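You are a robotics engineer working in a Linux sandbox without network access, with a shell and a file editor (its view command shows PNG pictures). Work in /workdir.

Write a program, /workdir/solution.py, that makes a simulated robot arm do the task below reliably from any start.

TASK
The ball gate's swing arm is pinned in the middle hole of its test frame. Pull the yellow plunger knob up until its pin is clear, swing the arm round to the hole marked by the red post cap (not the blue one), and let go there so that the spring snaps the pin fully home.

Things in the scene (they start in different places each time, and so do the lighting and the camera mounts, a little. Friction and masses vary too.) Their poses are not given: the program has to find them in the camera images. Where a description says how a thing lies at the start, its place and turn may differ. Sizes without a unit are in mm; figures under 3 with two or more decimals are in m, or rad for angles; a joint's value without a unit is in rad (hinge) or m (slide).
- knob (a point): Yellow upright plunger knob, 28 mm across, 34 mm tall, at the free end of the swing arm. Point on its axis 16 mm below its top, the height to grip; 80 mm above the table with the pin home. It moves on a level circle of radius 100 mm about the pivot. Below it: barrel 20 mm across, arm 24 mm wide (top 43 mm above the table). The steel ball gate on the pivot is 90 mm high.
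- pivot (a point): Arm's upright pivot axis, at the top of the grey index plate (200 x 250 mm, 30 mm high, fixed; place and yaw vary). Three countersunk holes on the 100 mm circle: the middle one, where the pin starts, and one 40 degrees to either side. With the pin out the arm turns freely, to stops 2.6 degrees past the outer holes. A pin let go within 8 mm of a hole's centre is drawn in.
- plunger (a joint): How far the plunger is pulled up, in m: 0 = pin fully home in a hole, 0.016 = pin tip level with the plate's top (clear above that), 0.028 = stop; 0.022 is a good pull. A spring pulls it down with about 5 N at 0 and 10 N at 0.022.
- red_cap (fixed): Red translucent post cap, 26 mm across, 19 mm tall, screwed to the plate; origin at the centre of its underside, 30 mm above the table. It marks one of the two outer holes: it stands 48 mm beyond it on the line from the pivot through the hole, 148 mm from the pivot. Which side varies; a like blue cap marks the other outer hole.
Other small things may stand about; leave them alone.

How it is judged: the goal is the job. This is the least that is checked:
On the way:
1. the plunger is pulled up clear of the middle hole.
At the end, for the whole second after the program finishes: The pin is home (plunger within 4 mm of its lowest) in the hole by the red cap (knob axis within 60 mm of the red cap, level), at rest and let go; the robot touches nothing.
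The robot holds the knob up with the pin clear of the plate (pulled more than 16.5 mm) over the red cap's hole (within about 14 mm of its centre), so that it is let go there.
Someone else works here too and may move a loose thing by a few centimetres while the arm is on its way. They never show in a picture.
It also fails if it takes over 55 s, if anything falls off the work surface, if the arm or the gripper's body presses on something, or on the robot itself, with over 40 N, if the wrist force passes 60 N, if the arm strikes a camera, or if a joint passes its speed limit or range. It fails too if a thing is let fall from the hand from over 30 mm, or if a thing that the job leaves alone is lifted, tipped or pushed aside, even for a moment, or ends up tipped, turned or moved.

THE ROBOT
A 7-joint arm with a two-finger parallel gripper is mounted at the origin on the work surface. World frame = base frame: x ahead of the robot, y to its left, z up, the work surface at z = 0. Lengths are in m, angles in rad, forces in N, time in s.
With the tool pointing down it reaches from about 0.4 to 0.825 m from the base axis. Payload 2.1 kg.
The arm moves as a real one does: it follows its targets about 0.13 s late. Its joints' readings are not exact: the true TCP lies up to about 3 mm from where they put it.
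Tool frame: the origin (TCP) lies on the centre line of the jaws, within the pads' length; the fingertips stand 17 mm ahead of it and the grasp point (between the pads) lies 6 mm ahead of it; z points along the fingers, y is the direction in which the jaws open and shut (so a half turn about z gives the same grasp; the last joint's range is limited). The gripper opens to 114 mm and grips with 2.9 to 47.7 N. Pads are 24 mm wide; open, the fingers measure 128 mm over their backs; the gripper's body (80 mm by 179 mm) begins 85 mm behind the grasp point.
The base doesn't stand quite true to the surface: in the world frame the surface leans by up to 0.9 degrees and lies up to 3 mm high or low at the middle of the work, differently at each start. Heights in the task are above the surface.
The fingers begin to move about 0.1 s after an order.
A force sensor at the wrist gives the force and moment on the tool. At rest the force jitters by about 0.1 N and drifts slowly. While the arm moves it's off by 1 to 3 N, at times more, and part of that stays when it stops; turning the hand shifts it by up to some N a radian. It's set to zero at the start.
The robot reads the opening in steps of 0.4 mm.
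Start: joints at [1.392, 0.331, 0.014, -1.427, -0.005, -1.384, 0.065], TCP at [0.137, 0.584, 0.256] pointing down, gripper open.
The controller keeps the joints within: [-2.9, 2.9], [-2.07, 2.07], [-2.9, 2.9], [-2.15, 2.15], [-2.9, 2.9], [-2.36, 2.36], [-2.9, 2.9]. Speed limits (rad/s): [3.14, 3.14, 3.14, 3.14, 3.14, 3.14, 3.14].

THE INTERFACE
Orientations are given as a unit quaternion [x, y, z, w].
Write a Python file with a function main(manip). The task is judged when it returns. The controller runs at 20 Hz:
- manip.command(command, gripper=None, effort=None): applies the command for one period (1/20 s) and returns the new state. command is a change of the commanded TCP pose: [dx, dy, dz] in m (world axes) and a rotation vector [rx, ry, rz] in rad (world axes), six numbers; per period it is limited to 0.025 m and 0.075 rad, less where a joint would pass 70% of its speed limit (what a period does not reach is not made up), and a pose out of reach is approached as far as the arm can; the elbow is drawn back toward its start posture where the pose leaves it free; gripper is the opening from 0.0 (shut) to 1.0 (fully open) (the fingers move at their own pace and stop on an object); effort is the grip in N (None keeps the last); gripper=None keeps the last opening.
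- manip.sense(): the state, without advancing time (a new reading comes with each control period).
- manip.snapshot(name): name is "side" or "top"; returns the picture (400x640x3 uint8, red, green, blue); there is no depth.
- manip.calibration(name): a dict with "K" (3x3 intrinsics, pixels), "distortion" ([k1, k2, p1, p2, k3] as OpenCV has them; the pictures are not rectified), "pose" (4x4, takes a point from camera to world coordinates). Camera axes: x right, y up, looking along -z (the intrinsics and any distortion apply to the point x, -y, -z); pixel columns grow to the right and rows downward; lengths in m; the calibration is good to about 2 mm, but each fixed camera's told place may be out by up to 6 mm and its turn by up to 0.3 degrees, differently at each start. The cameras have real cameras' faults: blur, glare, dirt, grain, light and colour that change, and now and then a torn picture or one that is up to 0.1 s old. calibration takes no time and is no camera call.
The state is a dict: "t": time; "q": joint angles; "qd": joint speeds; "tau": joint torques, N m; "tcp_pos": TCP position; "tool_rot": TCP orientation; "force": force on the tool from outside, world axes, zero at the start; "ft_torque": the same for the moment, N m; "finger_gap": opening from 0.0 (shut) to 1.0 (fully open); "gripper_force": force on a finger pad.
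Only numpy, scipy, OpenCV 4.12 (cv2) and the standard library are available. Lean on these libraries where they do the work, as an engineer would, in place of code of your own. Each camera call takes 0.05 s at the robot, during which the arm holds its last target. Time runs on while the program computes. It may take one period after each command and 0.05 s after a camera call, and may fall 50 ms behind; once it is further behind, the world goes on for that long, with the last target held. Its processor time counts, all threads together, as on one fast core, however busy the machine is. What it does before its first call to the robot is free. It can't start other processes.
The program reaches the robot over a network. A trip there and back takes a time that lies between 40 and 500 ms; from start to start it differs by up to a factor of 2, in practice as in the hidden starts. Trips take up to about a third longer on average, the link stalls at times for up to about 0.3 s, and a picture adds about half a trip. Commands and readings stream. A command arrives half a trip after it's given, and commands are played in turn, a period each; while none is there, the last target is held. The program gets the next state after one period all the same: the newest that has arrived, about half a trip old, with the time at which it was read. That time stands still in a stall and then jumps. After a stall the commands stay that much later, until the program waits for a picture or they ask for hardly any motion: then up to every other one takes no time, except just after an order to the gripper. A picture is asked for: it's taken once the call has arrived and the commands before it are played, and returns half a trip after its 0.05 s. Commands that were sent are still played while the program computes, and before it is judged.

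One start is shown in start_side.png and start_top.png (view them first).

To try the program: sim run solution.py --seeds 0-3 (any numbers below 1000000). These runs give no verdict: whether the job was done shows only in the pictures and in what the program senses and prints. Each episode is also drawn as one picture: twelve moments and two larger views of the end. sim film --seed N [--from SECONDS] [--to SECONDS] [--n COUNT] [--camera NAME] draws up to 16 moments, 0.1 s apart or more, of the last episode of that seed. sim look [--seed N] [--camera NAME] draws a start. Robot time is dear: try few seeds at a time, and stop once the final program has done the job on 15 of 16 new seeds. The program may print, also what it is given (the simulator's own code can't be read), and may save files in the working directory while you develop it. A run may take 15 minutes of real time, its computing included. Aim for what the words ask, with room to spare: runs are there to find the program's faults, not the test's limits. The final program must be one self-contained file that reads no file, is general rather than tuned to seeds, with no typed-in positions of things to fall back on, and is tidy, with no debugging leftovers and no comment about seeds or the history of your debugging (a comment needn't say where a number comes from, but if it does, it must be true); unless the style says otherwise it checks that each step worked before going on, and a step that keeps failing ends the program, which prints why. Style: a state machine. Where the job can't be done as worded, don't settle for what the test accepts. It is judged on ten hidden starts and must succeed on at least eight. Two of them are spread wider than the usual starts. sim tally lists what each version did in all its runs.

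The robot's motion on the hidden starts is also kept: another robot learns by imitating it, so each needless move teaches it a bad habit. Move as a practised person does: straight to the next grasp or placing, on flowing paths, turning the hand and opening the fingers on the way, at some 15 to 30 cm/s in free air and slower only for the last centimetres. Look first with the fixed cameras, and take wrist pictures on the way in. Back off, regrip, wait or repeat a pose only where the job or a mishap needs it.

View /workdir/start_side.png

View /workdir/start_top.png

```bash
cd /workdir; ls -la; sim --help; sim run --help; sim look --help; sim film --help; python3 -c "import cv2,scipy,sys;print(cv2.__version__,scipy.__version__,sys.version)"; nproc
```

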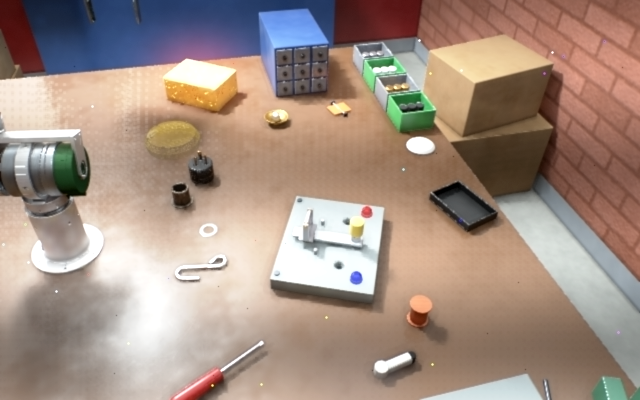

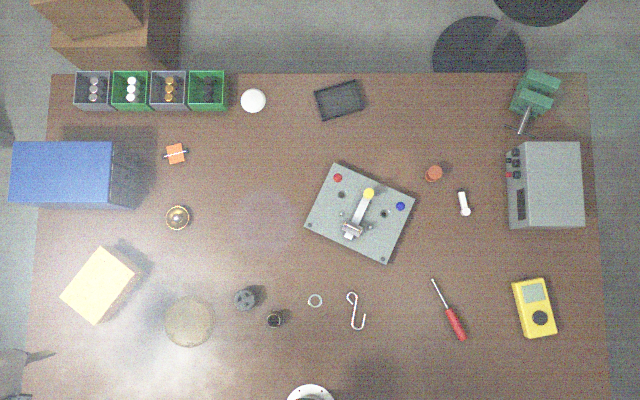

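```text
total 828
drwxr-xr-x  3 agent agent   4096 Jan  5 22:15 .
drwxr-xr-x 23 root  root    4096 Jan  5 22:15 ..
drwxr-xr-x  2 agent agent   4096 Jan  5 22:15 pics
-rw-r--r--  1 agent agent 305521 Jan  1  1970 start_side.png
-rw-r--r--  1 agent agent 527247 Jan  1  1970 start_top.png
usage: sim [-h] {run,look,film,tally} ...

positional arguments:
  {run,look,film,tally}

options:
  -h, --help            show this help message and exit
usage: sim run [-h] [--seeds SEEDS] [--film] program

positional arguments:
  program

options:
  -h, --help     show this help message and exit
  --seeds SEEDS
  --film
usage: sim look [-h] [--seed SEED] [--camera CAMERA]

options:
  -h, --help       show this help message and exit
  --seed SEED
  --camera CAMERA
usage: sim film [-h] [--seed SEED] [--from START] [--to STOP] [--n N]
                [--camera CAMERA]

options:
  -h, --help       show this help message and exit
  --seed SEED
  --from START
  --to STOP
  --n N
  --camera CAMERA
4.12.0 1.16.1 3.13.15 (main, Aug  5 2026, 12:25:43) [GCC 15.3.0]
4
```

```bash
cd /workdir; mkdir -p data; cat > cap.py <<'E'
import numpy as np, pickle, time, os
def main(manip):
    s=manip.sense(); d={'s':s}
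    for n in ('top','side'):
        d[n+'_cal']=manip.calibration(n); d[n]=[]
    for i in range(2):
        for n in ('top','side'):
            d[n].append(manip.snapshot(n)); print(manip.sense()['t'])
    tag='%08x'%(hash(d['top'][0].tobytes())&0xffffffff)
    print(tag)
    pickle.dump(d,open('data/%s.pkl'%tag,'wb'))
E
sim run cap.py --seeds 0-7; ls data pics; sim look --seed 8
```

```text
seed 0: ran (3.02 s)
  peaks (forces smoothed over 0.04 s; joint_speed as a share of its limit): {'wrist_N': 0.02, 'joint_speed': 0.0}
  printed:
    0.2667
    0.7167
    1.15
    1.575
    5e60ac2d
seed 1: ran (2.9 s)
  peaks (forces smoothed over 0.04 s; joint_speed as a share of its limit): {'wrist_N': 0.28, 'joint_speed': 0.01}
  printed:
    0.3
    0.6583
    1.0333
    1.4417
    0221e9af
seed 2: ran (2.8 s)
  peaks (forces smoothed over 0.04 s; joint_speed as a share of its limit): {'wrist_N': 0.02, 'joint_speed': 0.0}
  printed:
    0.2917
    0.65
    0.9917
    1.4
    c7bc1e39
seed 3: ran (3.2 s)
  peaks (forces smoothed over 0.04 s; joint_speed as a share of its limit): {'wrist_N': 0.36, 'joint_speed': 0.01}
  printed:
    0.3333
    0.75
    1.25
    1.7667
    ff1b8c5d
seed 4: ran (3.26 s)
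  peaks (forces smoothed over 0.04 s; joint_speed as a share of its limit): {'wrist_N': 0.24, 'joint_speed': 0.0}
  printed:
    0.3583
    0.925
    1.3583
    1.8333
    f67287a8
seed 5: ran (3.76 s)
  peaks (forces smoothed over 0.04 s; joint_speed as a share of its limit): {'wrist_N': 0.02, 'joint_speed': 0.0}
  printed:
    0.5167
    1.075
    1.6583
    2.2583
    f2f5627a
seed 6: ran (2.83 s)
  peaks (forces smoothed over 0.04 s; joint_speed as a share of its limit): {'wrist_N': 0.63, 'joint_speed': 0.01}
  printed:
    0.2417
    0.65
    0.95
    1.4167
    6476ff52
seed 7: ran (3.36 s)
  peaks (forces smoothed over 0.04 s; joint_speed as a share of its limit): {'wrist_N': 0.21, 'joint_speed': 0.0}
  printed:
    0.4333
    0.8833
    1.275
    1.85
    4f465400
8 run
data:
0221e9af.pkl
4f465400.pkl
5e60ac2d.pkl
6476ff52.pkl
c7bc1e39.pkl
f2f5627a.pkl
f67287a8.pkl
ff1b8c5d.pkl

pics:
picture: /workdir/pics/look_1.png
```

```bash
cd /workdir; i=0; for t in 5e60ac2d 0221e9af c7bc1e39 ff1b8c5d f67287a8 f2f5627a 6476ff52 4f465400; do mv data/$t.pkl data/s$i.pkl; i=$((i+1)); done
cat > v.py <<'E'
import pickle,cv2,numpy as np
np.set_printoptions(precision=4,suppress=True)
D=[pickle.load(open(f'data/s{i}.pkl','rb')) for i in range(8)]
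print(D[0]['s'],D[0]['top_cal'],D[0]['side_cal'],D[1]['top_cal'],D[1]['side_cal'],sep='\n')
for k in (0,1):
  cv2.imwrite(f'm{k}.png',np.vstack([np.hstack([d['top'][0],d['side'][0]]) for d in D[4*k:4*k+4]])[...,::-1])
E
python3 v.py
```

View /workdir/m0.png

View /workdir/m1.png

View /workdir/pics/look_1.png

```text
{'t': 0.0, 'q': array([ 1.3923,  0.3348,  0.0173, -1.4273, -0.0045, -1.3803,  0.0669]), 'qd': array([-0.0027, -0.0013, -0.0021,  0.0006,  0.0018,  0.0046, -0.0003]), 'tau': array([  0.0572, -19.3884,  -0.9662,  12.4824,  -0.6016,  -0.0294,
         0.0217]), 'tcp_pos': array([0.135 , 0.5861, 0.2529]), 'tool_rot': array([ 0.783 ,  0.622 , -0.0007, -0.0002]), 'force': array([0., 0., 0.]), 'ft_torque': array([-0.0015, -0.001 , -0.0023]), 'gripper_force': 0.0, 'finger_gap': 1.0014091949973578}
{'K': array([[428.545,   0.   , 320.6  ],
       [  0.   , 428.545, 201.545],
       [  0.   ,   0.   ,   1.   ]]), 'distortion': array([0., 0., 0., 0., 0.]), 'pose': array([[ 0.011 ,  0.9917, -0.1278,  0.3889],
       [-0.9999,  0.0099, -0.0097, -0.0577],
       [-0.0084,  0.1279,  0.9918,  1.2243],
       [ 0.    ,  0.    ,  0.    ,  1.    ]])}
{'K': array([[535.28,   0.  , 319.5 ],
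       [  0.  , 535.28, 199.5 ],
       [  0.  ,   0.  ,   1.  ]]), 'distortion': array([0., 0., 0., 0., 0.]), 'pose': array([[ 0.956 ,  0.2045, -0.2105,  0.2939],
       [-0.2931,  0.6299, -0.7192, -0.8816],
       [-0.0145,  0.7493,  0.6621,  0.8433],
       [ 0.    ,  0.    ,  0.    ,  1.    ]])}
{'K': array([[428.545,   0.   , 320.6  ],
       [  0.   , 428.545, 201.545],
       [  0.   ,   0.   ,   1.   ]]), 'distortion': array([0., 0., 0., 0., 0.]), 'pose': array([[ 0.0146,  0.9927, -0.1199,  0.4029],
       [-0.9995,  0.0177,  0.0247, -0.0258],
       [ 0.0267,  0.1195,  0.9925,  1.2052],
       [ 0.    ,  0.    ,  0.    ,  1.    ]])}
{'K': array([[535.28,   0.  , 319.5 ],
       [  0.  , 535.28, 199.5 ],
       [  0.  ,   0.  ,   1.  ]]), 'distortion': array([0., 0., 0., 0., 0.]), 'pose': array([[ 0.9674,  0.1807, -0.1772,  0.3207],
       [-0.2524,  0.639 , -0.7266, -0.8764],
       [-0.018 ,  0.7477,  0.6638,  0.8467],
       [ 0.    ,  0.    ,  0.    ,  1.    ]])}
```

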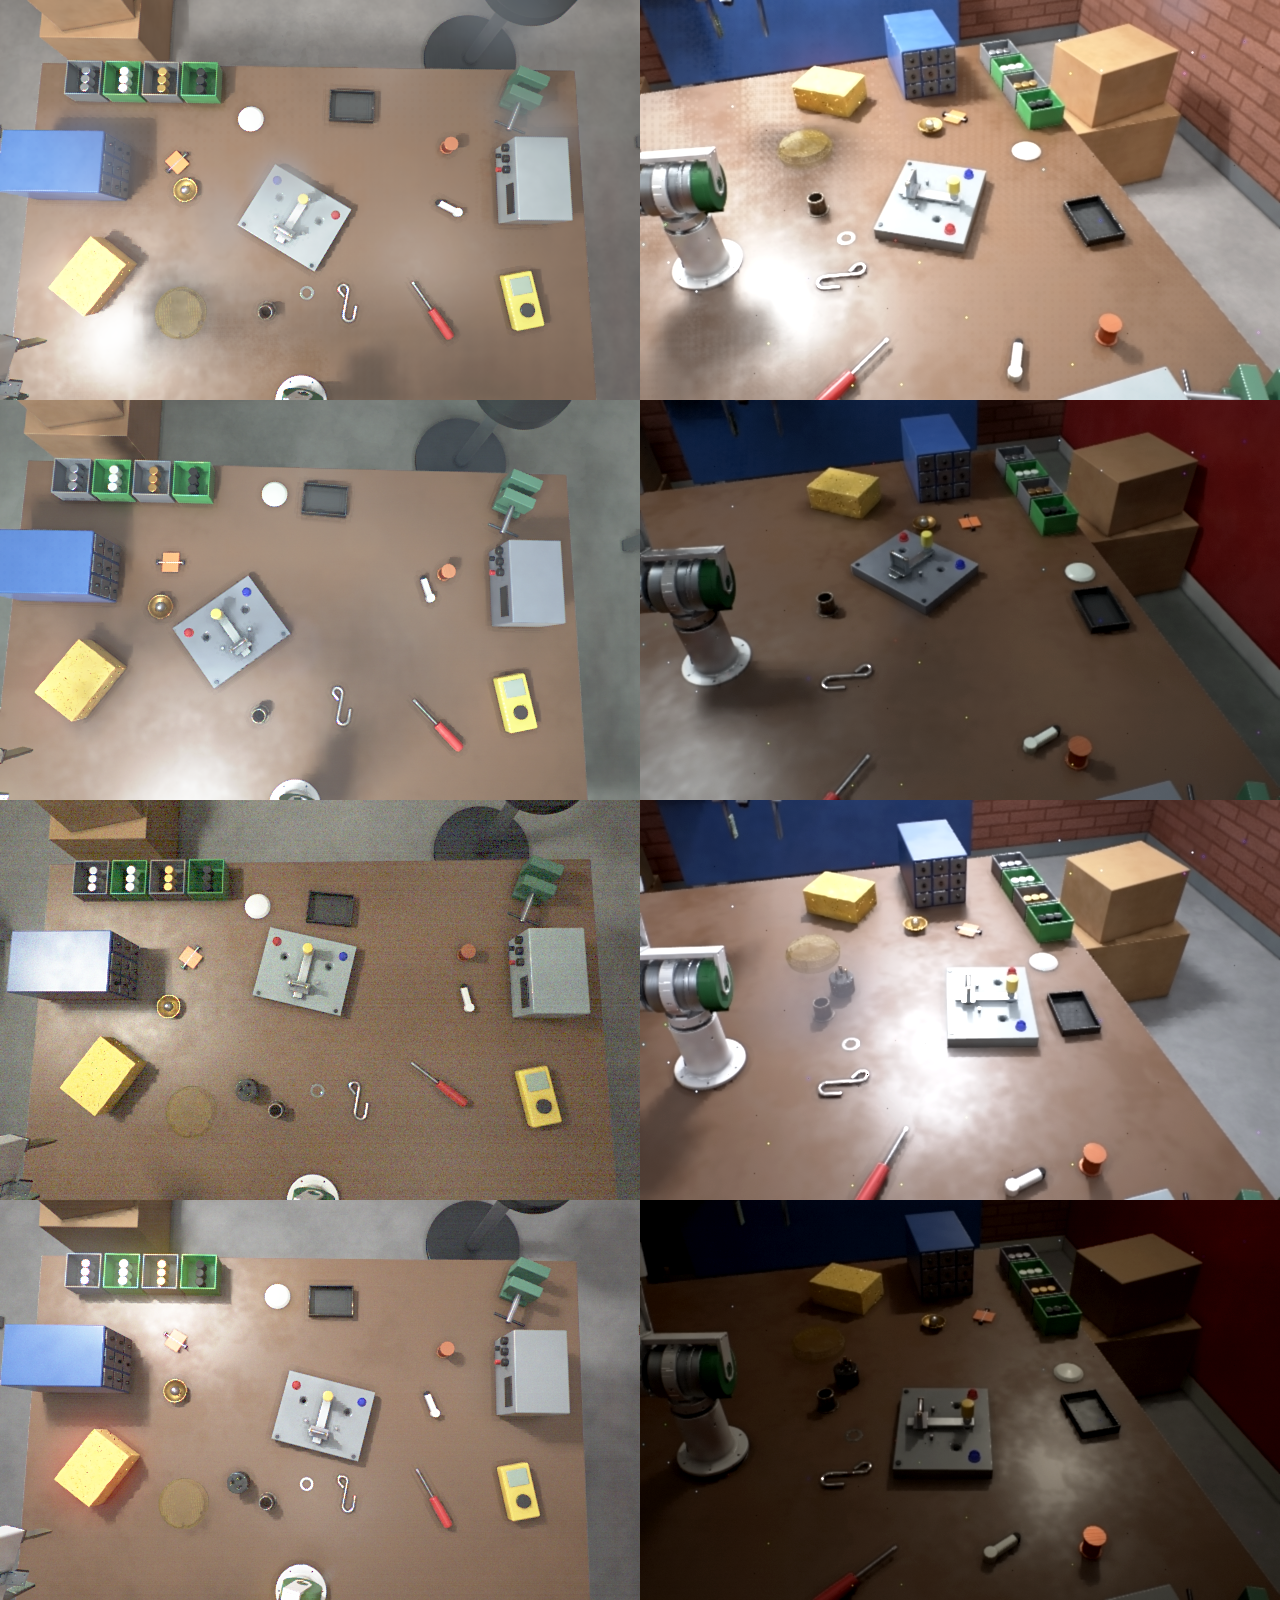

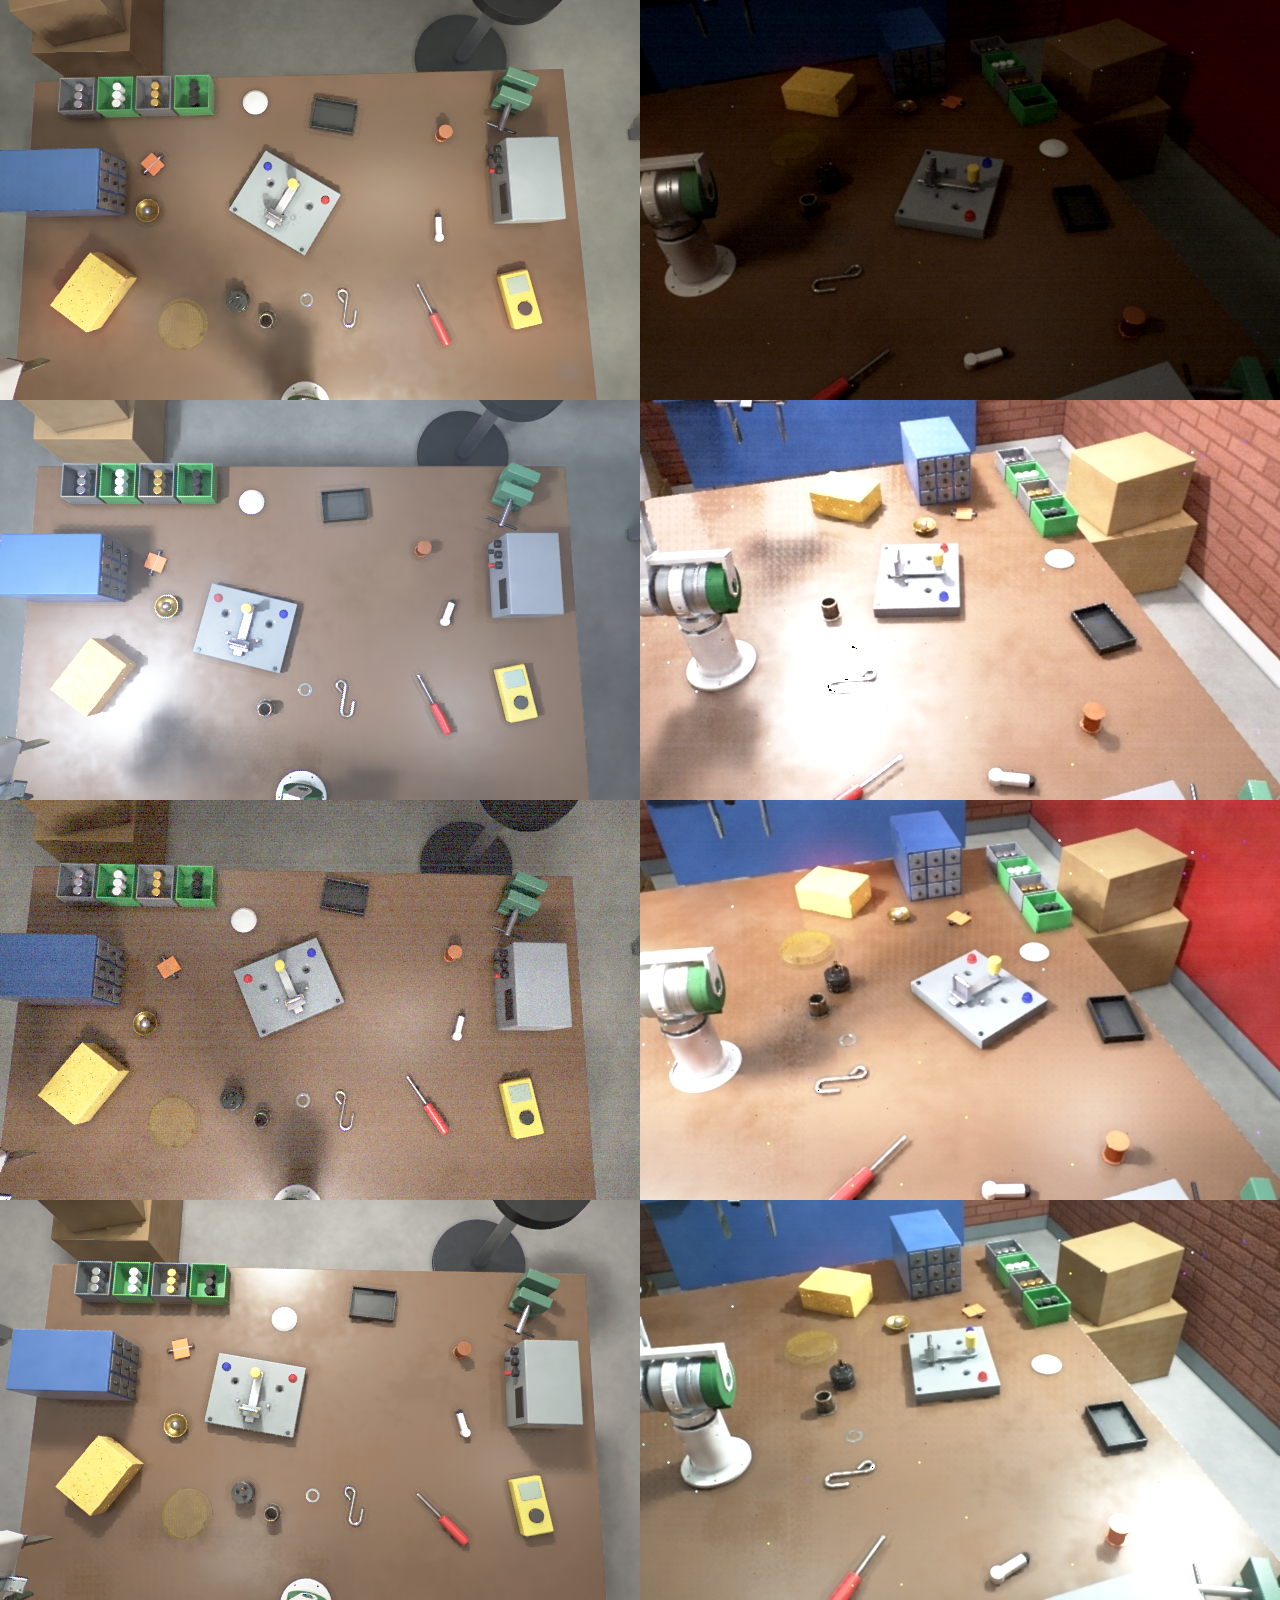

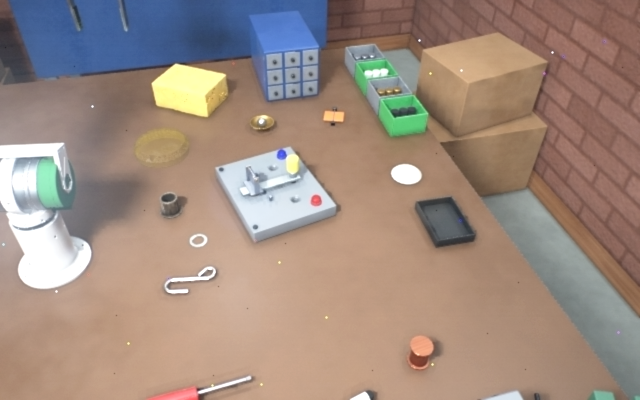

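```bash
cd /workdir; cat > v.py <<'E'
import pickle,cv2,numpy as np
D=[pickle.load(open(f'data/s{i}.pkl','rb')) for i in range(8)]
ct=[(295,215),(232,230),(305,170),(325,215),(285,200),(245,225),(288,185),(255,195)]
cs=[(290,200),(275,165),(352,200),(303,228),(310,190),(278,175),(340,195),(313,160)]
def crop(im,c): return cv2.resize(im[c[1]-50:c[1]+50,c[0]-60:c[0]+60],None,fx=4,fy=4,interpolation=cv2.INTER_CUBIC)
T=[np.hstack([crop(d['top'][0],a),crop(d['side'][0],b)]) for d,a,b in zip(D,ct,cs)]
cv2.imwrite('m0.png',np.vstack([np.hstack(T[i:i+2]) for i in range(0,8,2)])[...,::-1])
E
python3 v.py
```

View /workdir/m0.png

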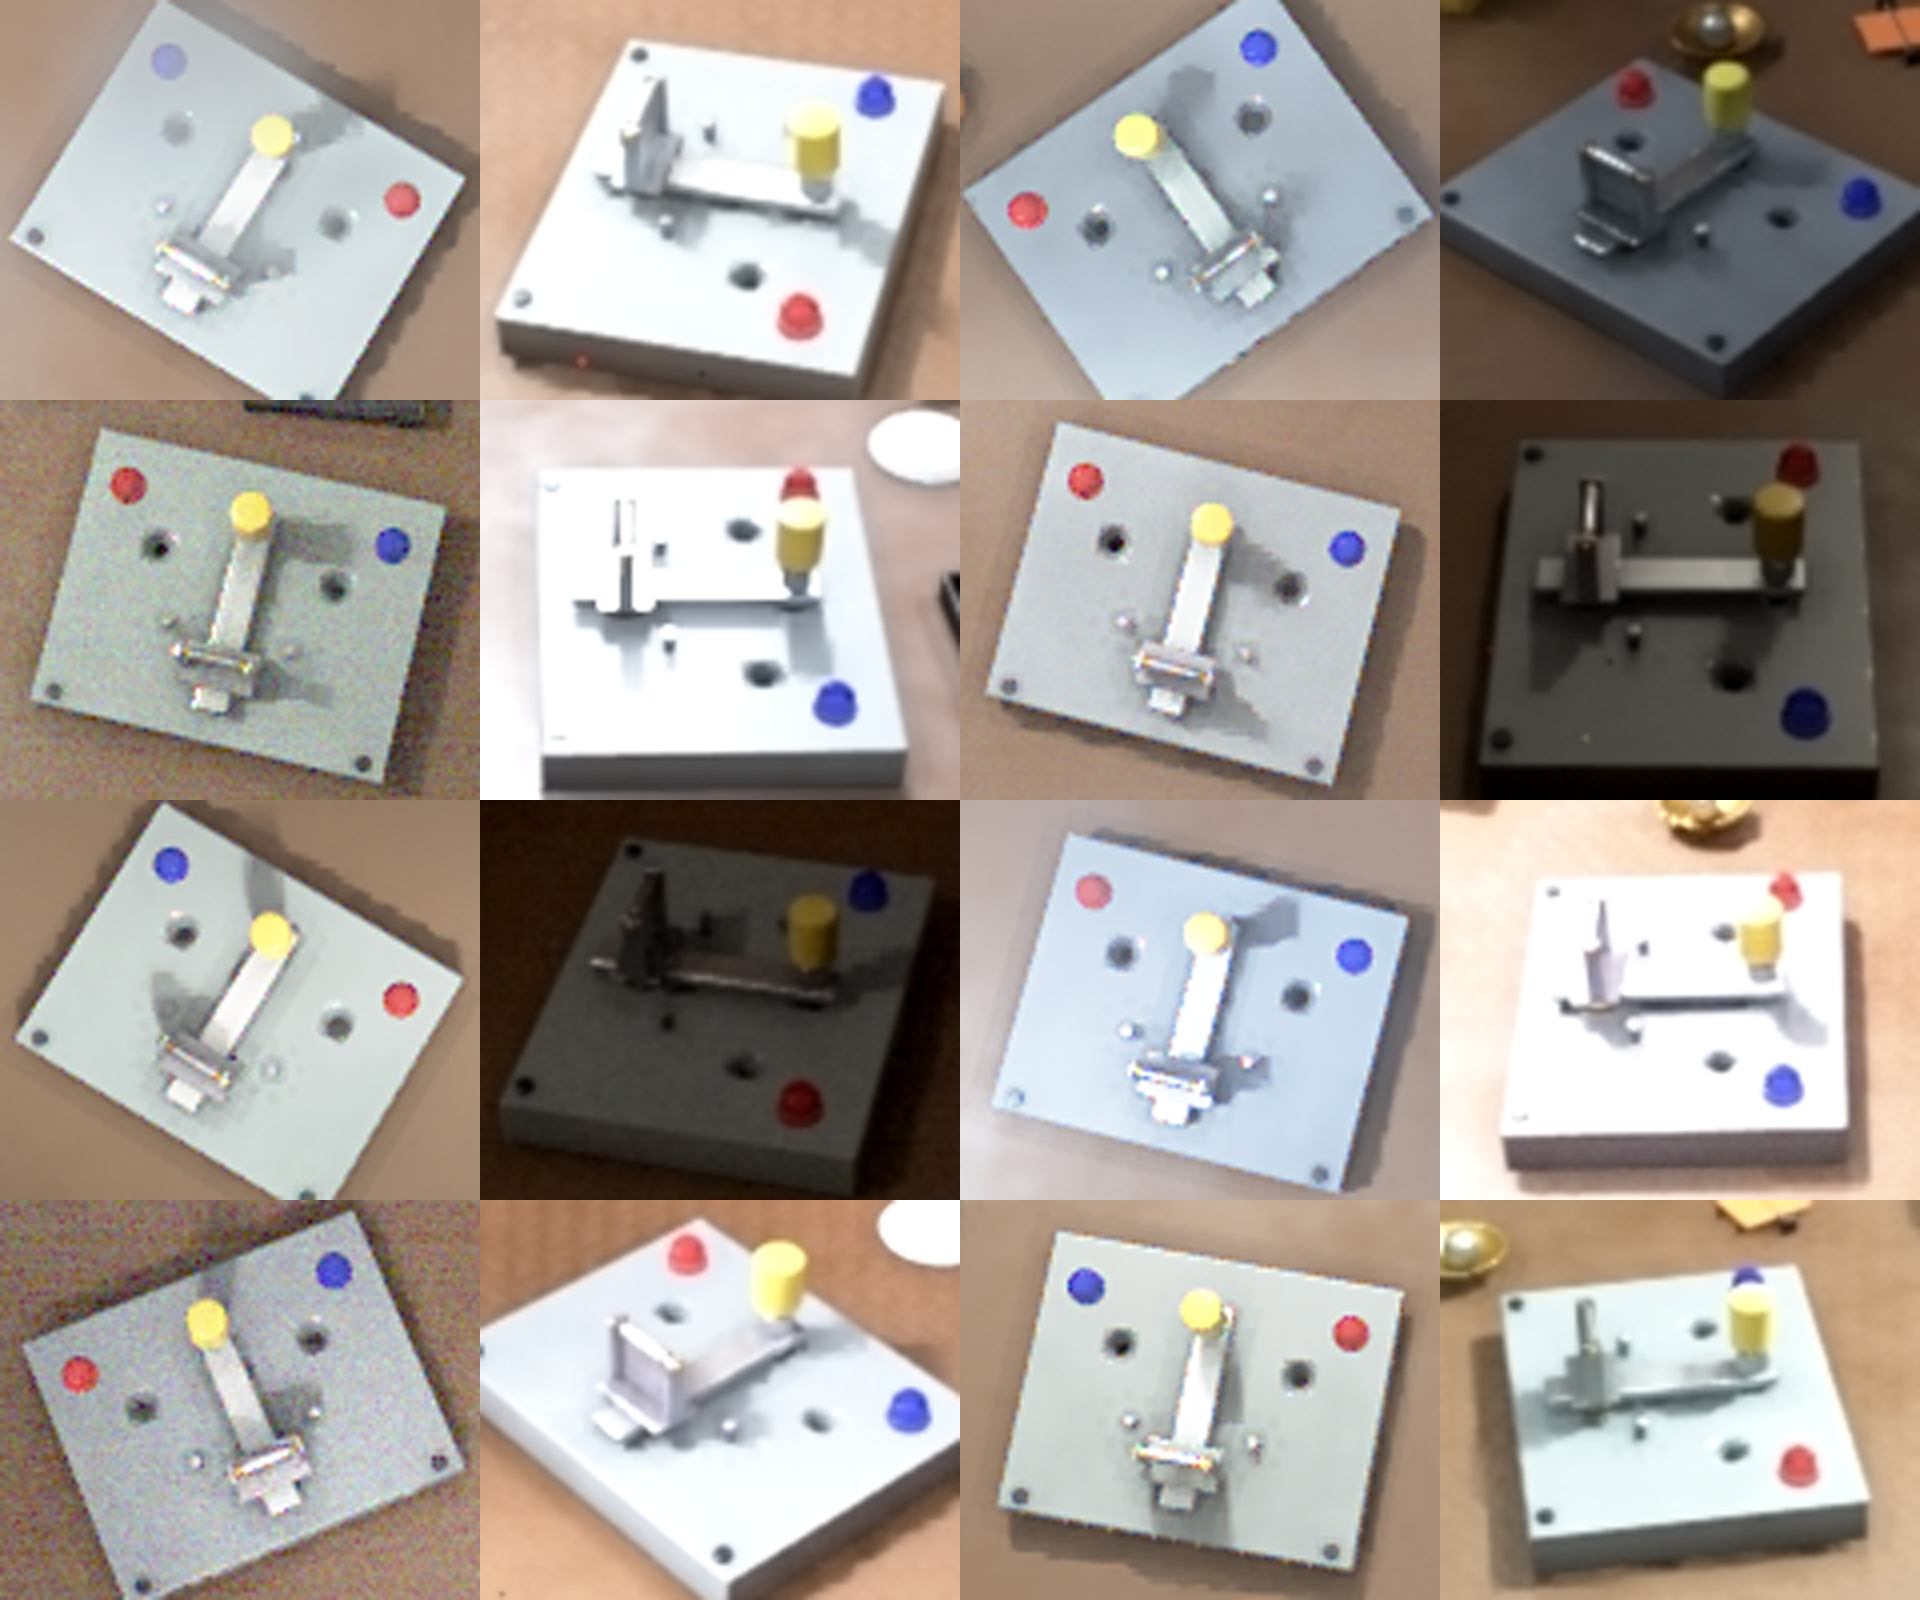

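```bash
cd /workdir; cat > vis.py <<'E'
"""Re-pin the ball gate's swing arm in the hole marked by the red cap.

The fixture is located by fitting its knob and two caps to both fixed cameras.
The jaws close along the swing arm, so the one level direction in which the
knob cannot give is the one the hand centres itself in by wrist force. The hand
turns with the arm, so the knob does not twist between the pads.
"""
from dataclasses import dataclass
from itertools import combinations, product

import cv2
import numpy as np
from scipy.interpolate import BPoly
from scipy.optimize import least_squares
from scipy.spatial.transform import Rotation

# Fixture (m, rad)
ARM_RADIUS = 0.100
CAP_RADIUS = 0.148
HOLE_ANGLE = np.radians(40)
KNOB_WIDTH = 0.028
GRIP_HEIGHT = 0.080
PIN_LENGTH = 0.016
MARK_HEIGHT = {"yellow": 0.079, "red": 0.038, "blue": 0.038}

# Vision
CAMERAS = ("top", "side")
BLOB_NOISE = {"top": 0.3, "side": 0.7}  # pixels
CAMERA_SHIFT = 1.6                      # pixels, from a camera's mounting error
HEIGHT_SPREAD = 0.002                   # m, of the surface under the fixture
MATCH_RANGE = 9.0                       # pixels


class StepFailed(Exception):
    """A step's check did not pass."""


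def heading(angle):
    """Level unit vector at the given angle from the x axis."""
    return np.array([np.cos(angle), np.sin(angle), 0.0])


def bearing(vector):
    return np.arctan2(vector[1], vector[0])


UP = np.array([0.0, 0.0, 1.0])


@dataclass
class Fixture:
    pivot: np.ndarray  # foot of the pivot axis on the work surface
    yaw: float         # from the pivot to the middle hole
    side: int          # +1 if the red hole lies anticlockwise of the middle one

    def marks(self, swing=0.0):
        """Centres of the knob and the caps, with the arm turned by `swing`."""
        polar = {"yellow": (ARM_RADIUS, swing),
                 "red": (CAP_RADIUS, self.side * HOLE_ANGLE),
                 "blue": (CAP_RADIUS, -self.side * HOLE_ANGLE)}
        return {colour: self.pivot + radius * heading(self.yaw + angle) + MARK_HEIGHT[colour] * UP
                for colour, (radius, angle) in polar.items()}


class View:
    """One camera's geometry and the knob-sized colour blobs in its picture."""

    def __init__(self, name, calibration, picture):
        self.noise = BLOB_NOISE[name]
        self.K = np.asarray(calibration["K"], float)
        self.distortion = np.asarray(calibration["distortion"], float)
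        pose = np.asarray(calibration["pose"], float)
        self.axes = pose[:3, :3] * [1, -1, -1]
        self.origin = pose[:3, 3]
        smooth = cv2.GaussianBlur(cv2.medianBlur(picture, 3).astype(np.float32), (0, 0), 0.8)
        r, g, b = cv2.split(smooth)
        light = cv2.blur(np.maximum(np.maximum(r, g), b), (31, 31)) + 10
        tints = {"yellow": np.minimum(r, g) - b,
                 "red": r - g - np.abs(g - b),
                 "blue": b - np.maximum(r, g)}
        self.blobs = {colour: self.find_blobs(tint, light, MARK_HEIGHT[colour])
                      for colour, tint in tints.items()}

    def project(self, point):
        local = (point - self.origin) @ self.axes
        return cv2.projectPoints(local[None], np.zeros(3), np.zeros(3), self.K, self.distortion)[0].ravel()

    def locate(self, pixel, height):
        """The point at the given height that is seen at `pixel`."""
        x, y = cv2.undistortPoints(np.array([[pixel]], float), self.K, self.distortion).ravel()
        ray = self.axes @ [x, y, 1.0]
        return self.origin + ray * (height - self.origin[2]) / ray[2]

    def knob_pixels(self, point):
        """How wide the knob would look at `point`."""
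        return self.K[0, 0] * KNOB_WIDTH / ((point - self.origin) @ self.axes[:, 2])

    def find_blobs(self, tint, light, height, reach=18, most=25):
        """Centres of the compact, knob-sized spots that stand out most in `tint`."""
        contrast = (cv2.GaussianBlur(tint, (0, 0), 2.0) - cv2.blur(tint, (21, 21))) / light
        rows, cols = np.nonzero((contrast == cv2.dilate(contrast, np.ones((13, 13)))) & (contrast > 0.04))
        blobs = []
        for i in np.argsort(-contrast[rows, cols])[:most]:
            peak = np.array([cols[i], rows[i]], float)
            patch = cv2.getRectSubPix(tint, (2 * reach + 1, 2 * reach + 1), tuple(peak))
            level = 0.45 * patch[reach, reach] + 0.55 * np.median(patch)
            _, labels, stats, centres = cv2.connectedComponentsWithStats((patch > level).astype(np.uint8))
            label = labels[reach, reach]
            wide, tall, area = stats[label, 2:]
            size = self.knob_pixels(self.locate(peak, height))
            if label and 0.5 * size < wide < 1.6 * size and tall < 2.0 * size and area > 0.5 * wide * tall:
                blobs.append(peak + centres[label] - reach)
        return blobs

    def nearest(self, colour, pixel, within):
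        near = [blob for blob in self.blobs[colour] if np.linalg.norm(blob - pixel) < within]
        return min(near, key=lambda blob: np.linalg.norm(blob - pixel), default=None)

    def match(self, marks):
        """The blob seen for each mark, by colour; marks that are not seen are left out."""
        found = {colour: self.nearest(colour, self.project(point), MATCH_RANGE) for colour, point in marks.items()}
        return {colour: blob for colour, blob in found.items() if blob is not None}

    def behind_knob(self, marks, colour):
        """Whether the knob may cover part of this cap."""
        apart = np.linalg.norm(self.project(marks[colour]) - self.project(marks["yellow"]))
        return colour != "yellow" and apart < 1.35 * self.knob_pixels(marks["yellow"])


def guess_fixtures(view):
    """Every fixture pose that explains two blobs of one picture."""
    points = {colour: [view.locate(blob, MARK_HEIGHT[colour]) for blob in blobs]
              for colour, blobs in view.blobs.items()}
    for side, (first, second) in product((1, -1), combinations(MARK_HEIGHT, 2)):
        model = Fixture(np.zeros(3), 0.0, side).marks()
        span = model[second] - model[first]
        for a, b in product(points[first], points[second]):
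            if abs(np.linalg.norm(b - a) - np.linalg.norm(span)) < 0.010:
                yaw = bearing(b - a) - bearing(span)
                yield Fixture(a - Fixture(np.zeros(3), yaw, side).marks()[first], yaw, side)


def support(fixture, views):
    """Count of the blobs that a pose explains, each weighted by how well."""
    marks = fixture.marks()
    return sum(1 - 0.5 * np.linalg.norm(blob - view.project(marks[colour])) / MATCH_RANGE
               for view in views for colour, blob in view.match(marks).items())


def find_fixture(views):
    """Fit the fixture's pose to all views, allowing each camera a small shift."""
    guesses = [guess for view in views for guess in guess_fixtures(view)]
    if not guesses:
        raise StepFailed("the knob and the caps are not in the pictures")
    guess = max(guesses, key=lambda fixture: support(fixture, views))
    marks = guess.marks()
    seen = [(i, colour, blob, view.noise * (5 if view.behind_knob(marks, colour) else 1))
            for i, view in enumerate(views) for colour, blob in view.match(marks).items()]
    if len({colour for _, colour, _, _ in seen}) < 3:
        raise StepFailed("the knob and both caps were not all seen")

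    def misfit(p):
        fitted = Fixture(p[:3], p[3], guess.side).marks()
        shifts = p[4:].reshape(-1, 2)
        errors = [(views[i].project(fitted[colour]) + shifts[i] - blob) / noise for i, colour, blob, noise in seen]
        return np.concatenate(errors + [p[4:] / CAMERA_SHIFT, [p[2] / HEIGHT_SPREAD]])

    fit = least_squares(misfit, np.r_[guess.pivot, guess.yaw, np.zeros(2 * len(views))], method="lm")
    print(len(guesses),len(seen),np.round(sorted(support(g,views) for g in guesses if abs((g.yaw-guess.yaw+3.14)%6.28-3.14)>.3)[-1:],1),fit.x[:3].round(4),np.degrees(fit.x[3]).round(1),guess.side,fit.fun.round(1))#DBG
    if np.abs(fit.fun).max() > 4.0:
        raise StepFailed("the pictures do not agree with the fixture's shape")
    return Fixture(fit.x[:3], fit.x[3], guess.side)
E
cat > tv.py <<'E'
import pickle,time,glob,numpy as np
np.set_printoptions(suppress=True,linewidth=200)
from vis import *
for f in sorted(glob.glob('data/s*.pkl')):
  d=pickle.load(open(f,'rb'))
  for k in (0,1):
    t=time.process_time()
    V=[View(n,d[n+'_cal'],d[n][k]) for n in CAMERAS]
    try: F=find_fixture(V)
    except StepFailed as e: print(e)
  print(f,time.process_time()-t,[[len(b) for b in v.blobs.values()] for v in V])
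E
python3 tv.py
```

```text
8 5 [3.7] [ 0.4548  0.0514 -0.0005] -30.6 -1 [-0.4  0.5  0.5 -0.4 -0.3 -0.8 -0.3  0.1  0.8  0.5 -0.3 -0.5 -0.5  0.5 -0.3]
8 5 [3.8] [ 0.4548  0.0515 -0.0004] -30.6 -1 [-0.4  0.5  0.5 -0.4 -0.1 -0.3 -0.4 -0.2  0.7  0.3 -0.3 -0.5 -0.5  0.4 -0.2]
data/s0.pkl 0.1043008889999999 [[1, 3, 4], [3, 1, 2]]
12 6 [4.8] [ 0.4235  0.1562 -0.0003] 37.0 1 [ 1.9  1.9 -1.2 -1.  -0.5 -1.  -0.1  3.7  0.5 -0.9 -0.5 -3.1 -0.4  0.5  0.3  0.6 -0.2]
12 6 [4.8] [ 0.4235  0.1563 -0.0004] 36.9 1 [ 1.8  1.9 -1.2 -0.9 -0.5 -1.1 -0.1  3.7  0.5 -1.  -0.5 -3.  -0.4  0.6  0.2  0.6 -0.2]
data/s1.pkl 0.12826670900000003 [[1, 3, 3], [3, 2, 3]]
8 6 [4.2] [ 0.5778  0.0392 -0.0002] -13.6 1 [-0.4  3.3  0.1 -1.8  0.3 -1.6 -0.2 -0.7  0.1  0.9  0.2  0.6  0.1  0.6 -0.  -0.1 -0.1]
8 6 [4.2] [0.5777 0.0392 0.0002] -13.6 1 [-0.4  3.2  0.3 -1.7  0.1 -1.6 -0.1 -0.3  0.1  0.8  0.1  0.2  0.1  0.7 -0.  -0.2  0.1]
data/s2.pkl 0.1064330120000001 [[3, 3, 4], [2, 2, 4]]
8 6 [3.9] [ 0.4344 -0.0477  0.001 ] -13.8 1 [-0.7  0.4  0.2 -0.3  0.6 -0.1  0.1  4.  -0.1 -0.5 -0.1 -3.4 -0.3  0.2  0.1 -1.   0.5]
8 6 [3.9] [ 0.4345 -0.0477  0.001 ] -13.8 1 [-0.6  0.6  0.2 -0.4  0.5 -0.3  0.1  3.9 -0.1 -0.5 -0.1 -3.4 -0.3  0.2  0.1 -0.9  0.5]
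data/s3.pkl 0.11066966099999997 [[1, 3, 4], [3, 3, 5]]
14 6 [3.9] [ 0.5201  0.0726 -0.001 ] -32.2 -1 [ 0.1  1.8  0.9 -0.4 -1.  -1.5  0.5  1.5 -0.4 -0.4  0.  -1.3 -0.   0.3 -0.2  0.4 -0.5]
14 6 [3.9] [ 0.5201  0.0728 -0.001 ] -32.2 -1 [ 0.1  1.8  0.9 -0.3 -1.  -1.6  0.5  1.5 -0.3 -0.4 -0.1 -1.3 -0.   0.3 -0.1  0.3 -0.5]
data/s4.pkl 0.11807426899999962 [[2, 3, 4], [3, 3, 3]]
8 6 [3.8] [ 0.4146  0.1698 -0.0001] -14.1 1 [-0.4  1.4  0.2 -0.7  0.2 -0.7 -0.  -1.1 -0.1  0.8  0.2  0.9  0.1 -0.2 -0.4  0.1 -0.1]
10 6 [3.8] [ 0.4146  0.1697 -0.0001] -14.1 1 [-0.5  1.5  0.3 -0.7  0.2 -0.7 -0.  -1.1 -0.1  0.8  0.2  0.9  0.1 -0.2 -0.4  0.1 -0.1]
data/s5.pkl 0.13032395400000008 [[1, 4, 6], [2, 3, 3]]
12 6 [4.8] [0.556  0.0185 0.0008] 23.9 1 [ 0.7  2.  -0.5 -1.2 -0.4 -0.9 -0.8  2.   0.3 -0.3  0.5 -1.3  0.7  0.6 -0.  -1.   0.4]
12 6 [4.8] [0.5559 0.0188 0.0007] 23.9 1 [ 1.3  2.1 -1.  -1.2 -0.5 -1.  -0.5  1.9  0.3 -0.2  0.2 -1.3  0.8  0.6 -0.  -1.   0.3]
data/s6.pkl 0.19309049799999967 [[3, 4, 8], [1, 2, 3]]
8 5 [3.7] [0.5112 0.1677 0.0007] -8.8 -1 [ 0.6  1.  -0.9 -0.5  0.1 -0.4  0.2 -0.2  0.   0.3  0.6 -0.4 -0.5 -0.3  0.3]
8 5 [3.7] [0.5114 0.1679 0.0007] -8.8 -1 [ 0.7  1.2 -0.9 -0.6  0.1 -0.6  0.1 -0.2  0.1  0.4  0.6 -0.3 -0.6 -0.4  0.3]
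data/s7.pkl 0.15496382800000008 [[1, 3, 4], [1, 2, 3]]
```

```bash
cd /workdir; python3 - <<'E'
s=open('vis.py').read()
s=s.replace("light = cv2.blur(np.maximum(np.maximum(r, g), b), (31, 31)) + 10","light = np.maximum(np.maximum(r, g), b) + 20")
s=s.replace("self.find_blobs(tint, light, MARK","self.find_blobs(tint / light, MARK").replace("self, tint, light, height","self, tint, height")
s=s.replace("(cv2.GaussianBlur(tint, (0, 0), 2.0) - cv2.blur(tint, (21, 21))) / light","cv2.GaussianBlur(tint, (0, 0), 2.0) - cv2.blur(tint, (21, 21))")
open('vis.py','w').write(s)
E
cat >> tv.py <<'E'
  row=[]
  for v,n in zip(V,CAMERAS):
    c=v.project(F.marks()['yellow']).astype(int)-[55,35]
    im=cv2.resize(d[n][1][c[1]:c[1]+90,c[0]:c[0]+110],None,fx=4,fy=4,interpolation=cv2.INTER_CUBIC)
    for col,bs in v.blobs.items():
      for b in bs: cv2.drawMarker(im,tuple(np.round((b-c)*4+1.5).astype(int).tolist()),(0,0,0),cv2.MARKER_CROSS,12)
      cv2.circle(im,tuple(np.round((v.project(F.marks()[col])-c)*4+1.5).astype(int).tolist()),4,(0,255,0))
    row.append(im)
  globals().setdefault('T',[]).append(np.hstack(row))
cv2.imwrite('m0.png',np.vstack([np.hstack(T[i:i+2]) for i in range(0,8,2)])[...,::-1])
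E
python3 tv.py
```

View /workdir/m0.png

```text
12 6 [4.3] [ 0.454   0.0501 -0.0002] -30.1 -1 [-1.1  1.2  0.3 -0.8  0.9 -0.3 -0.5 -1.2  0.3  0.3  0.3  0.7 -0.5 -0.5 -0.4  0.5 -0.1]
8 5 [3.7] [ 0.455   0.0514 -0.0005] -30.7 -1 [-0.5  0.5  0.5 -0.4 -0.3 -0.9 -0.3  0.1  0.8  0.6 -0.3 -0.5 -0.5  0.4 -0.3]
data/s0.pkl 0.1494477030000001 [[1, 4, 3], [1, 1, 3]]
8 5 [4.1] [ 0.4231  0.1551 -0.0013] 36.8 1 [ 1.7  1.6 -1.4 -0.5 -0.2 -1.2  0.5  0.7 -0.6 -1.2 -0.7  0.5  0.3  1.1 -0.6]
8 5 [4.2] [ 0.4231  0.1552 -0.0013] 36.8 1 [ 1.7  1.6 -1.4 -0.5 -0.2 -1.2  0.5  0.7 -0.6 -1.2 -0.7  0.5  0.3  1.  -0.6]
data/s1.pkl 0.17884807699999983 [[1, 3, 3], [0, 3, 2]]
8 6 [4.2] [ 0.5774  0.0386 -0.0002] -13.7 1 [-0.8  2.8  0.4 -1.4  0.4 -1.5  0.1 -1.4  0.1  0.9 -0.1  1.2  0.   0.6 -0.   0.1 -0.1]
8 6 [4.2] [ 0.5773  0.0386 -0.0002] -13.6 1 [-0.8  2.6  0.4 -1.3  0.4 -1.4 -0.1 -1.3  0.1  0.9  0.   1.1  0.   0.6  0.   0.  -0.1]
data/s2.pkl 0.14992619399999985 [[7, 5, 3], [1, 2, 3]]
12 6 [3.9] [ 0.4344 -0.0479 -0.0001] -13.8 1 [-0.5  0.6 -0.1 -0.3  0.6 -0.4  0.5  0.8 -0.2  0.1 -0.5 -0.7 -0.3  0.2  0.  -0.1 -0.1]
14 6 [3.9] [ 0.4345 -0.0478 -0.0002] -13.8 1 [-0.5  0.5 -0.1 -0.2  0.7 -0.3  0.5  0.8 -0.1  0.1 -0.5 -0.8 -0.3  0.2  0.1 -0.1 -0.1]
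data/s3.pkl 0.17153073900000004 [[2, 3, 4], [2, 5, 4]]
14 6 [3.8] [ 0.5202  0.0721 -0.0008] -32.2 -1 [ 0.4  2.   0.4 -0.7 -0.8 -1.4  0.1  0.7 -0.3 -0.1  0.2 -0.8 -0.1  0.3 -0.1  0.5 -0.4]
12 6 [3.8] [ 0.5203  0.0722 -0.0008] -32.3 -1 [ 0.3  2.   0.4 -0.7 -0.6 -1.4  0.2  0.7 -0.3 -0.1  0.1 -0.9 -0.1  0.3 -0.1  0.5 -0.4]
data/s4.pkl 0.18084154800000007 [[1, 4, 3], [3, 4, 3]]
10 6 [3.8] [ 0.4146  0.17   -0.0002] -14.2 1 [-0.2  1.5  0.2 -0.8  0.  -0.7 -0.  -1.2 -0.1  0.8  0.2  0.9  0.1 -0.2 -0.4  0.2 -0.1]
10 6 [3.8] [ 0.4147  0.17   -0.0001] -14.2 1 [-0.2  1.5  0.2 -0.8  0.  -0.7 -0.  -1.1 -0.1  0.8  0.2  0.9  0.1 -0.1 -0.4  0.1 -0.1]
data/s5.pkl 0.196090871 [[1, 3, 5], [3, 3, 4]]
12 6 [4.9] [0.5563 0.0192 0.0008] 23.8 1 [ 1.3  1.4 -1.  -0.9 -0.5 -0.6 -1.4  3.   0.6 -0.8  0.7 -1.7  0.8  0.7  0.1 -1.1  0.4]
14 6 [4.8] [0.5564 0.019  0.0007] 23.9 1 [ 1.4  1.8 -1.3 -1.  -0.3 -0.9 -1.   3.   0.4 -0.7  0.6 -1.8  0.9  0.7 -0.  -1.1  0.3]
data/s6.pkl 0.1722509109999999 [[7, 7, 5], [3, 2, 3]]
8 6 [3.8] [0.5107 0.1672 0.0006] -8.9 -1 [ 0.1  0.8 -0.6 -0.5  0.4 -0.3  0.1 -0.5  0.1  0.4  0.1  1.1  0.4 -0.3 -0.5 -0.4  0.3]
8 6 [3.8] [0.5109 0.1674 0.0006] -8.9 -1 [ 0.3  1.  -0.7 -0.5  0.3 -0.4  0.1 -0.6  0.1  0.5  0.1  1.1  0.5 -0.3 -0.5 -0.3  0.3]
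data/s7.pkl 0.12807083799999974 [[2, 3, 3], [2, 3, 5]]
```

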